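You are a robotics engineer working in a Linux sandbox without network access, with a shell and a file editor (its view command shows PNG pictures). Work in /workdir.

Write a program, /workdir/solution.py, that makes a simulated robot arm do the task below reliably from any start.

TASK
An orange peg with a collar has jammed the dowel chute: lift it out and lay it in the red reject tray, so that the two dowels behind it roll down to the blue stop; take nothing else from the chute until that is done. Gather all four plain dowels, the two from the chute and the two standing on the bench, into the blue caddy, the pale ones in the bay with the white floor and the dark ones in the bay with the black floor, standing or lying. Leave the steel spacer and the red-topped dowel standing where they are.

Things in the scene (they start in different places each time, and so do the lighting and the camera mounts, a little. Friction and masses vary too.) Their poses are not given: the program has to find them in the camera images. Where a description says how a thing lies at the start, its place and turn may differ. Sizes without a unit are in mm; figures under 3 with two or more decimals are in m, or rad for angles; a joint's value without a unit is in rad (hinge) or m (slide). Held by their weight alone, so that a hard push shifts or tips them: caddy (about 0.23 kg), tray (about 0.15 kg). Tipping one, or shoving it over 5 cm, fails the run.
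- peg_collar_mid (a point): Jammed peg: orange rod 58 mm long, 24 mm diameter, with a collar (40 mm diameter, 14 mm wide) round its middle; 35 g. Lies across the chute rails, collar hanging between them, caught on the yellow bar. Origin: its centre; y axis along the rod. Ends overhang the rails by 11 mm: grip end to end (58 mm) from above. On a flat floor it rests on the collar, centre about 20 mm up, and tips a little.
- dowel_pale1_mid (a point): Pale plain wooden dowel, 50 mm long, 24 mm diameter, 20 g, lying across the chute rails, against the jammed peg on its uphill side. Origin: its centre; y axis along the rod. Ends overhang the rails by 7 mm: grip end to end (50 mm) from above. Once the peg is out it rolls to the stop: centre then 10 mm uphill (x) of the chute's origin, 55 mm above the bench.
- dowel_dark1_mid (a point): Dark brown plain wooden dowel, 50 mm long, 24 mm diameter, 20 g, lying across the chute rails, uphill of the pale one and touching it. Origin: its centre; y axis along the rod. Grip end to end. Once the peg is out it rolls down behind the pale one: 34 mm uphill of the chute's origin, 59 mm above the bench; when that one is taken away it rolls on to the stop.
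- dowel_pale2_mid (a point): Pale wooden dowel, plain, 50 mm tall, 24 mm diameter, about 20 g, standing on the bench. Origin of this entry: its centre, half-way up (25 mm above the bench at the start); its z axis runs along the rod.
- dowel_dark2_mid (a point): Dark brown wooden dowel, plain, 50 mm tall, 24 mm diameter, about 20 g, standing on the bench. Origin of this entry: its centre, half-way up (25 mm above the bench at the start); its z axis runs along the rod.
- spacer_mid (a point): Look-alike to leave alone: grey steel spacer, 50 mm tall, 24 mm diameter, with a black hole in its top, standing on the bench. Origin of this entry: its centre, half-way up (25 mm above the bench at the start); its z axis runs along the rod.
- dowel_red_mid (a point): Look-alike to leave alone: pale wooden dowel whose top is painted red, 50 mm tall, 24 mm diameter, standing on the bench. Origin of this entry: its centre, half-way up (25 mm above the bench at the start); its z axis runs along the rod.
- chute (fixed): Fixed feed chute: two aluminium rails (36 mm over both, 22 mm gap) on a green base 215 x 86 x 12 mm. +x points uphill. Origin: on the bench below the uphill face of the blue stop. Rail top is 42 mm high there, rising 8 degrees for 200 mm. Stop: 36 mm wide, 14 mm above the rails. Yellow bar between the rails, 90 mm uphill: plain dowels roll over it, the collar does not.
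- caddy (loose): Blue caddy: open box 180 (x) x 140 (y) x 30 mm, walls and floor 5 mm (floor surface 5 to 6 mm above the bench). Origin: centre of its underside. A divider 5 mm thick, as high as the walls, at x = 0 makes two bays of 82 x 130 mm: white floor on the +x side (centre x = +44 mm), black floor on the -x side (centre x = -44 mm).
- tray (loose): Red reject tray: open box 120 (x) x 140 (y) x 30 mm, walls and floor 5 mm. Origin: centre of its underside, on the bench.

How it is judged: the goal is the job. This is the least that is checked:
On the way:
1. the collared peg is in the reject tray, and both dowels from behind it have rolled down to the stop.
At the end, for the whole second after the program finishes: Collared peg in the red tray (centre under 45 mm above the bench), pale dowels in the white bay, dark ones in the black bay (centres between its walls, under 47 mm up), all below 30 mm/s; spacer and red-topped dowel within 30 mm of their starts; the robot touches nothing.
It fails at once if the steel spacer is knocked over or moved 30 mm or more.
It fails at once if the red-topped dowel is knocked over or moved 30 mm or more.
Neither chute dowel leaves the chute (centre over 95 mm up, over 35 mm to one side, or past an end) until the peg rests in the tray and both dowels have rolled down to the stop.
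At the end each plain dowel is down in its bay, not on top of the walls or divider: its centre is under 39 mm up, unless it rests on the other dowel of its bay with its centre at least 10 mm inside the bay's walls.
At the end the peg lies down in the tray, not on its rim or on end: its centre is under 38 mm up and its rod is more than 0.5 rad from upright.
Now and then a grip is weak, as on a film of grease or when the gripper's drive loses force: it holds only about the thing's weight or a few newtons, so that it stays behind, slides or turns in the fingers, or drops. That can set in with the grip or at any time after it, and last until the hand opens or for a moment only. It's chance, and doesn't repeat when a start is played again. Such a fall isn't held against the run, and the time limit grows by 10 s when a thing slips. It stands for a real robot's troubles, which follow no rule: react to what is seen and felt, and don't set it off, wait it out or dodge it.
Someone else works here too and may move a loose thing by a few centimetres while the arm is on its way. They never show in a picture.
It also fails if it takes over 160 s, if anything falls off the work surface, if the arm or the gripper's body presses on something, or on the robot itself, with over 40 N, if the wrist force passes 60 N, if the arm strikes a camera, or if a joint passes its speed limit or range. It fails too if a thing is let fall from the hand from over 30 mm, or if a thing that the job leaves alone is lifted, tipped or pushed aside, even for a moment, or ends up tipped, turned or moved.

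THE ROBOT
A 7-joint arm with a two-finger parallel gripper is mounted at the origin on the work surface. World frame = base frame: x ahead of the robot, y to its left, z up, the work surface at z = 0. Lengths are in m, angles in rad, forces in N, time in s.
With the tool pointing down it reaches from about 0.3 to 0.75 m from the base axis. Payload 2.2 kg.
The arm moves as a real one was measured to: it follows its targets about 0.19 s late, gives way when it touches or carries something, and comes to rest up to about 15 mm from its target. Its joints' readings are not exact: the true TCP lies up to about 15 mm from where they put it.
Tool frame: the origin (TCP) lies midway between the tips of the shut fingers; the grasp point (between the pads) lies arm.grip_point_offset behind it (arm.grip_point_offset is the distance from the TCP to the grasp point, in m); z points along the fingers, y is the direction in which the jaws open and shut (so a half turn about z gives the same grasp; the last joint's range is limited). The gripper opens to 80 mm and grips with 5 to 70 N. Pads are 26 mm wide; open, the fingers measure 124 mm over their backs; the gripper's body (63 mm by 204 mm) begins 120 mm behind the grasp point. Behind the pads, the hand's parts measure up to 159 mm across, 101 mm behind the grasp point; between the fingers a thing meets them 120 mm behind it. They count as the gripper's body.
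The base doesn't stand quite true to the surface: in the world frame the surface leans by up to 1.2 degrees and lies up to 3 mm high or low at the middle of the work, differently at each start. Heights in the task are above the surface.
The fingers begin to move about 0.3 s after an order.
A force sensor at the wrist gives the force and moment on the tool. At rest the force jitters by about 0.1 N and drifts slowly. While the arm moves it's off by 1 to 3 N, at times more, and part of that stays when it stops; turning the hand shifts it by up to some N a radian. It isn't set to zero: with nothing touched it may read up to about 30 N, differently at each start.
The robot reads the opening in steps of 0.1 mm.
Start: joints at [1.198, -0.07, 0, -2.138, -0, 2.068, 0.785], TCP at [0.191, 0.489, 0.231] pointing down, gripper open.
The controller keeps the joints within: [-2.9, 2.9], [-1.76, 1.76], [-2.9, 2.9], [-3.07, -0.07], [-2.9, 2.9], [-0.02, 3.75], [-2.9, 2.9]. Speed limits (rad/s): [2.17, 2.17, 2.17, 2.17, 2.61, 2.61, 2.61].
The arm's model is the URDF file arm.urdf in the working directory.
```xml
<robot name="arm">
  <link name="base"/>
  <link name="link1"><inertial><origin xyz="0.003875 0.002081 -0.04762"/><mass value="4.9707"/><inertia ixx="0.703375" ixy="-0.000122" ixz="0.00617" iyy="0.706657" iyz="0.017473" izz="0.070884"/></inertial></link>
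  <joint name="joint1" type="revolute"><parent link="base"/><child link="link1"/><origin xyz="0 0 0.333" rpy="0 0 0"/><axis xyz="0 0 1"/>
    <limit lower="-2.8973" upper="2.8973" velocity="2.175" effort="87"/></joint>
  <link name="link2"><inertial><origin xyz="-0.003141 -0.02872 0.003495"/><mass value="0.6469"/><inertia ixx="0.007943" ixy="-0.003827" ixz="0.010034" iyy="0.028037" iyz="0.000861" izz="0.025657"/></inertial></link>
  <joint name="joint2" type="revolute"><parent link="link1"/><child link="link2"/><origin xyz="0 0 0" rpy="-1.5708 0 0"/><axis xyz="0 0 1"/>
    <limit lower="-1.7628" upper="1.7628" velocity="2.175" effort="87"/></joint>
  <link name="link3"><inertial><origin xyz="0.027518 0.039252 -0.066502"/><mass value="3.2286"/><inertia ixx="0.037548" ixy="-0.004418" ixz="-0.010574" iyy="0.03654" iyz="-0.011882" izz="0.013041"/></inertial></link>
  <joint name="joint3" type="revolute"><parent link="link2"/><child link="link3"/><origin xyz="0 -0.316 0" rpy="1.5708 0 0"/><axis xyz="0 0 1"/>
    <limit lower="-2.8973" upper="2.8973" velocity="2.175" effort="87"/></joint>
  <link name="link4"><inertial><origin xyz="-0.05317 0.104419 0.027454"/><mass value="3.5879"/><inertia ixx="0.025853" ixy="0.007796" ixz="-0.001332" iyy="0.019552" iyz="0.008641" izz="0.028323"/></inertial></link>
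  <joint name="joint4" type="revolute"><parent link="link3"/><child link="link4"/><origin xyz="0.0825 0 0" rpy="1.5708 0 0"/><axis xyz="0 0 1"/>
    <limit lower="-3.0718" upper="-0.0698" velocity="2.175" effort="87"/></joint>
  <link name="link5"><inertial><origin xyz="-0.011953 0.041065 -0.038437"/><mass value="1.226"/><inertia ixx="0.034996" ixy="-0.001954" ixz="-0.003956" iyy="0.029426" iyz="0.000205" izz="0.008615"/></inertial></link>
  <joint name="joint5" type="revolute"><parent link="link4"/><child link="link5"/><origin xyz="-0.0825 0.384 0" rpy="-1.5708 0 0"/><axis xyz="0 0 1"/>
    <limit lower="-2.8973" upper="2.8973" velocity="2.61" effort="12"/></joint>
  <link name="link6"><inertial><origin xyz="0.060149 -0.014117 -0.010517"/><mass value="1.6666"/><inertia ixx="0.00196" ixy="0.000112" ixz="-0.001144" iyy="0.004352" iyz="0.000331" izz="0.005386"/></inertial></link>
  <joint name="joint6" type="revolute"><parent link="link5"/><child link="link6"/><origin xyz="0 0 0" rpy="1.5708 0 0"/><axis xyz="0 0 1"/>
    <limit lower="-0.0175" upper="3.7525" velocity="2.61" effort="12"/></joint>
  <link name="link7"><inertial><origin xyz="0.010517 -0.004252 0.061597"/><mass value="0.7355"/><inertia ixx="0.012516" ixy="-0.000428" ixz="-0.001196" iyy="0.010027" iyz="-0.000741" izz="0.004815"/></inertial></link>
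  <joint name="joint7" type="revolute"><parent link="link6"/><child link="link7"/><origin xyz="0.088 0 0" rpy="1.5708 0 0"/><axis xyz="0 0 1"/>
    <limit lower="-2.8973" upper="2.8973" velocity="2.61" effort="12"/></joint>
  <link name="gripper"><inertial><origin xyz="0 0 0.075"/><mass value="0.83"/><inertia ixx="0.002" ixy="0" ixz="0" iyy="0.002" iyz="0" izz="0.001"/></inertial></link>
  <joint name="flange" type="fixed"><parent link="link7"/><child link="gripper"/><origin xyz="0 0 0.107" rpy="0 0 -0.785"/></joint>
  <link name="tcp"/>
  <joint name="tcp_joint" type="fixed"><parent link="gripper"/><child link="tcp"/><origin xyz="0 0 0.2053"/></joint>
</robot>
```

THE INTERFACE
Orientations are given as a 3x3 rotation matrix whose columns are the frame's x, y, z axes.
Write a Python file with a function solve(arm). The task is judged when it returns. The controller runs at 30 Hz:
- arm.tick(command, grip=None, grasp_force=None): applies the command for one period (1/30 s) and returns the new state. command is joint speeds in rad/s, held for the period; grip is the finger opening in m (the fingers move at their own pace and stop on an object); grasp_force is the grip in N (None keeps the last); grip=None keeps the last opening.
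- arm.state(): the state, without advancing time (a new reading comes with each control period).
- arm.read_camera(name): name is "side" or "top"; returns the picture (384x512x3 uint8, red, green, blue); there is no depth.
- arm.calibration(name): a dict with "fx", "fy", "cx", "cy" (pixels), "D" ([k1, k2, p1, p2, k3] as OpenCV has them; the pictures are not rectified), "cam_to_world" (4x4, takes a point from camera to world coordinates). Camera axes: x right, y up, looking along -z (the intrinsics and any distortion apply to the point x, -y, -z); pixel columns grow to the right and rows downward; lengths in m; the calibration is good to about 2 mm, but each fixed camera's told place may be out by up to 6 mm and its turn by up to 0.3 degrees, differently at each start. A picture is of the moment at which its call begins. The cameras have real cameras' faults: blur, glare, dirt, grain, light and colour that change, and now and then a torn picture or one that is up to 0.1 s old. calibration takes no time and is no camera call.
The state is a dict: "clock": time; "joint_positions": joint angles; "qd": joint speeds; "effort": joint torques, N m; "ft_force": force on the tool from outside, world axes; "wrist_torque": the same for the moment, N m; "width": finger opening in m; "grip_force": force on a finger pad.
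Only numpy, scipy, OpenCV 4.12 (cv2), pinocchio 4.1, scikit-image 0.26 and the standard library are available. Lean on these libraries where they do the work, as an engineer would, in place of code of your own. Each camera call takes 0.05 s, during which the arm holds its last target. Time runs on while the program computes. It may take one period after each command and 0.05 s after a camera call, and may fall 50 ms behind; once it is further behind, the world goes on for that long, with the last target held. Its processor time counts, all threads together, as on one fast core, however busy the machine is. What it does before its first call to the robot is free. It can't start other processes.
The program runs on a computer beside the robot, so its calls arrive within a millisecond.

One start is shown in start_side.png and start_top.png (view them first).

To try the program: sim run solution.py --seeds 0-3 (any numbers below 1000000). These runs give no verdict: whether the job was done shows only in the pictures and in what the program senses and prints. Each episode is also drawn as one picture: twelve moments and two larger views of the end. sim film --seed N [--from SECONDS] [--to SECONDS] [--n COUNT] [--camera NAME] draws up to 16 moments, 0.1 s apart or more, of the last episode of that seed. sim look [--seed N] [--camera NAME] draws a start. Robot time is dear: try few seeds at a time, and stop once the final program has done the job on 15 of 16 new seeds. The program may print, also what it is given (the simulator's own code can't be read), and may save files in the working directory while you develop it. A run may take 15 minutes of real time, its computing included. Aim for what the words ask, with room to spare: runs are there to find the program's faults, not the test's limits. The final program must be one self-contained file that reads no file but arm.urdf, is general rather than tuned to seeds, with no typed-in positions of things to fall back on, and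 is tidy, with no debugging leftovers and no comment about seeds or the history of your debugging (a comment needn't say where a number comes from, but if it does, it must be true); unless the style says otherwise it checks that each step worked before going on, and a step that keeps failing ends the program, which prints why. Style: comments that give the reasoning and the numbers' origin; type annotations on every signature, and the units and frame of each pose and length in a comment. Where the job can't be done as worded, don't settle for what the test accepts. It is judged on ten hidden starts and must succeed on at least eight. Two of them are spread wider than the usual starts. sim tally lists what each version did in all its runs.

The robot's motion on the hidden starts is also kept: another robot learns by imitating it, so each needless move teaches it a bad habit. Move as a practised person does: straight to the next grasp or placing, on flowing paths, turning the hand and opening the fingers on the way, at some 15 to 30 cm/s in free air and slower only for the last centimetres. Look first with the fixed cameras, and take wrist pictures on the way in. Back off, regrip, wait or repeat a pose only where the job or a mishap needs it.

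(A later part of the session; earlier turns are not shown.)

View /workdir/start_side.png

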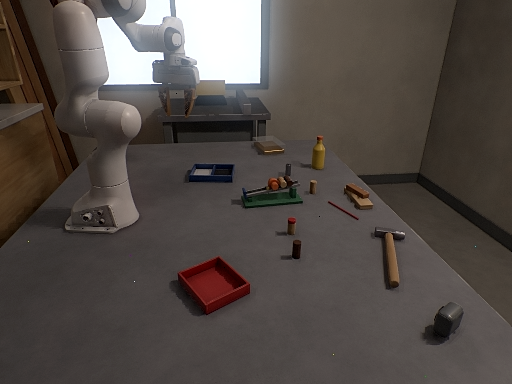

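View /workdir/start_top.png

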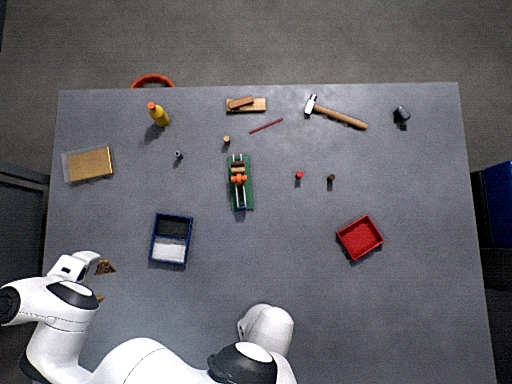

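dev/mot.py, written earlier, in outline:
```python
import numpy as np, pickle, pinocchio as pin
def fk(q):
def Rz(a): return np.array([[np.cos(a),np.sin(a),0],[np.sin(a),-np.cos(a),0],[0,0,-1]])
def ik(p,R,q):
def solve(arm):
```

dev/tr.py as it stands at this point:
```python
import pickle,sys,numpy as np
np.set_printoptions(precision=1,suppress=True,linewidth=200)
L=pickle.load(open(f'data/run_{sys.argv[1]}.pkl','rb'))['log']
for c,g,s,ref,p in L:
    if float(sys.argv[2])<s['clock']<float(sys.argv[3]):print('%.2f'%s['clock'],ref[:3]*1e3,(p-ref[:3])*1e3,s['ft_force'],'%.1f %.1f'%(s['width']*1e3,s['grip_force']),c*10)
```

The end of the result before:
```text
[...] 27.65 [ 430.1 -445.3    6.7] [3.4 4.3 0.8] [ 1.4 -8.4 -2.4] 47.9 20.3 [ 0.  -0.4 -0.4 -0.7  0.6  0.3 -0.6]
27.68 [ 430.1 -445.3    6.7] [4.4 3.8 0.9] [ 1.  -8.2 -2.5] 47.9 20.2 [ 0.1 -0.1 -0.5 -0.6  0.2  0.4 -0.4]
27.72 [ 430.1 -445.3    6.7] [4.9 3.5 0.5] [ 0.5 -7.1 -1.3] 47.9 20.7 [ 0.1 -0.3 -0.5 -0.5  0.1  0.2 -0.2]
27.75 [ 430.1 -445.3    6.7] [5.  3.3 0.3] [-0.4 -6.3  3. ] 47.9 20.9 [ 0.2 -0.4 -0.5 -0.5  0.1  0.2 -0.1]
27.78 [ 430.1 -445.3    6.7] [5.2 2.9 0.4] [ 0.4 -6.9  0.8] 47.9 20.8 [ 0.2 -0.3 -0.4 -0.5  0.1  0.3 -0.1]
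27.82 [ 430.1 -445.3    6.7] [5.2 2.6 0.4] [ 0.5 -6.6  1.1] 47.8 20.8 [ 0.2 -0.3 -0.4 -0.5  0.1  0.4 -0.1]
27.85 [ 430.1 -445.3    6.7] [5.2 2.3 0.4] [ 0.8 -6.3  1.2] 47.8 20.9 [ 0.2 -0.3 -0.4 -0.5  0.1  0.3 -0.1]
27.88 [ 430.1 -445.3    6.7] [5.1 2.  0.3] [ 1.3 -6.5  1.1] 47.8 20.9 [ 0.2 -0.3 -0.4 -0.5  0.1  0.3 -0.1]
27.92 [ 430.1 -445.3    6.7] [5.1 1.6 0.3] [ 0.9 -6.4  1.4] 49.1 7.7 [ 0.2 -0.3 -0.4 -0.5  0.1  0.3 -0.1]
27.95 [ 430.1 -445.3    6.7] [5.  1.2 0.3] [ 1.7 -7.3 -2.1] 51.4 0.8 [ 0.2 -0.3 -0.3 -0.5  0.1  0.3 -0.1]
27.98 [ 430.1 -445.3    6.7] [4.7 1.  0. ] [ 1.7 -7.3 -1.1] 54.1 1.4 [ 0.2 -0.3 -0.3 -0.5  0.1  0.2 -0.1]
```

```bash
cd /workdir; cat > dev/id2.py <<'E'
import sys;sys.path.insert(0,'dev')
from mot import *
from scipy.optimize import least_squares
from multiprocessing import Pool
np.set_printoptions(precision=3,suppress=True,linewidth=200)
G=m.getFrameId('gripper');D2=m.createData()
P0=np.r_[.07,.02,[.3,.3,.3,.2,.07,.07,.07],[.91,.98,.91,.73,.8,.74,.32],[-.27,-.54,-.24,.68,0,.16,0],1,1,1]
class Sim:
    def __init__(s,q,P): s.q=q.copy();s.v=np.zeros(7);s.qt=q.copy();s.buf=[q.copy()]*60;s.h=[q.copy()]*60;s.t=0;s.z=np.zeros(7);s.P=P
    def late(s,b,d):
        d=max(d,0)*300;i=int(d);return b[-1-i]*(1-d+i)+b[-2-i]*(d-i)
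    def read(s): return s.late(s.h,s.P[1])
    def run(s,T):
        P=s.P;M=pin.crba(m,D2,s.q);M=np.triu(M)+np.triu(M,1).T+np.diag(P[2:9]);J=pin.computeFrameJacobian(m,D2,s.q,G,pin.LOCAL_WORLD_ALIGNED)
        K=np.diag([40,30,50,25,35,25,10.])*P[23]+J.T@np.diag([400]*3+[15]*3)@J*P[24];B=P[25]*(np.diag([4,6,5,5,3,2,1.])+J.T@np.diag([37]*3+[2]*3)@J);Mi=np.linalg.inv(M+B/600)
        for i in range(round(T*300)):
            s.buf.append(s.qt.copy());u=s.late(s.buf,P[0])
            s.z=np.clip(s.z+s.v/300/3e-4,-1,1)
            s.v+=Mi@(K@(u-s.q)-B@s.v-P[9:16]*s.z-P[16:23])/300;s.q=s.q+s.v/300;s.h.append(s.q)
        s.t+=T
def res(P):
    q0=R['pics'][0][1]['joint_positions'];s=Sim(q0,P);s.t=L[0][2]['clock']-1/30;e=[]
    for c,g,st,*_ in L[:600]:
        if st['clock']-s.t>.036:s.run(st['clock']-s.t-1/30)
        s.qt=s.qt+c/30;s.run(1/30);e.append(s.read()-st['joint_positions'])
    return np.ravel(e)*1e3
if __name__=='__main__':
    R=pickle.load(open(f'data/run_{sys.argv[1]}.pkl','rb'));L=R['log'];P=P0.copy();h=np.r_[.003,.003,[.02]*24]
    with Pool(4) as pool:
        for it in range(6):
            r=res(P);print(r.reshape(-1,7).std(0));Jm=(np.array(pool.map(res,P+np.diag(h)))-r).T
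            P-=h*np.linalg.solve(Jm.T@Jm+np.eye(26)*3,Jm.T@r);P[2:9]=np.maximum(P[2:9],.02)
    print(P);np.save('data/P.npy',P)
E
OPENBLAS_NUM_THREADS=1 python3 dev/id2.py 1
```

```text
[4.853 8.198 3.743 3.991 0.947 5.388 3.473]
[1.971 5.715 2.072 2.039 0.714 3.211 1.79 ]
[1.915 5.551 1.704 2.014 0.73  3.149 1.679]
[1.908 5.527 1.687 2.015 0.735 3.142 1.675]
[1.912 5.508 1.693 2.001 0.732 3.125 1.677]
[1.909 5.497 1.698 1.991 0.728 3.12  1.679]
[ 0.07   0.024  0.248  0.02   0.048  0.168  0.117  0.02   0.03   1.043  1.254  0.823  0.681  0.794  0.794  0.352 -0.296 -0.716 -0.14   0.156  0.116  0.061 -0.069  1.001  1.261  1.171]
```

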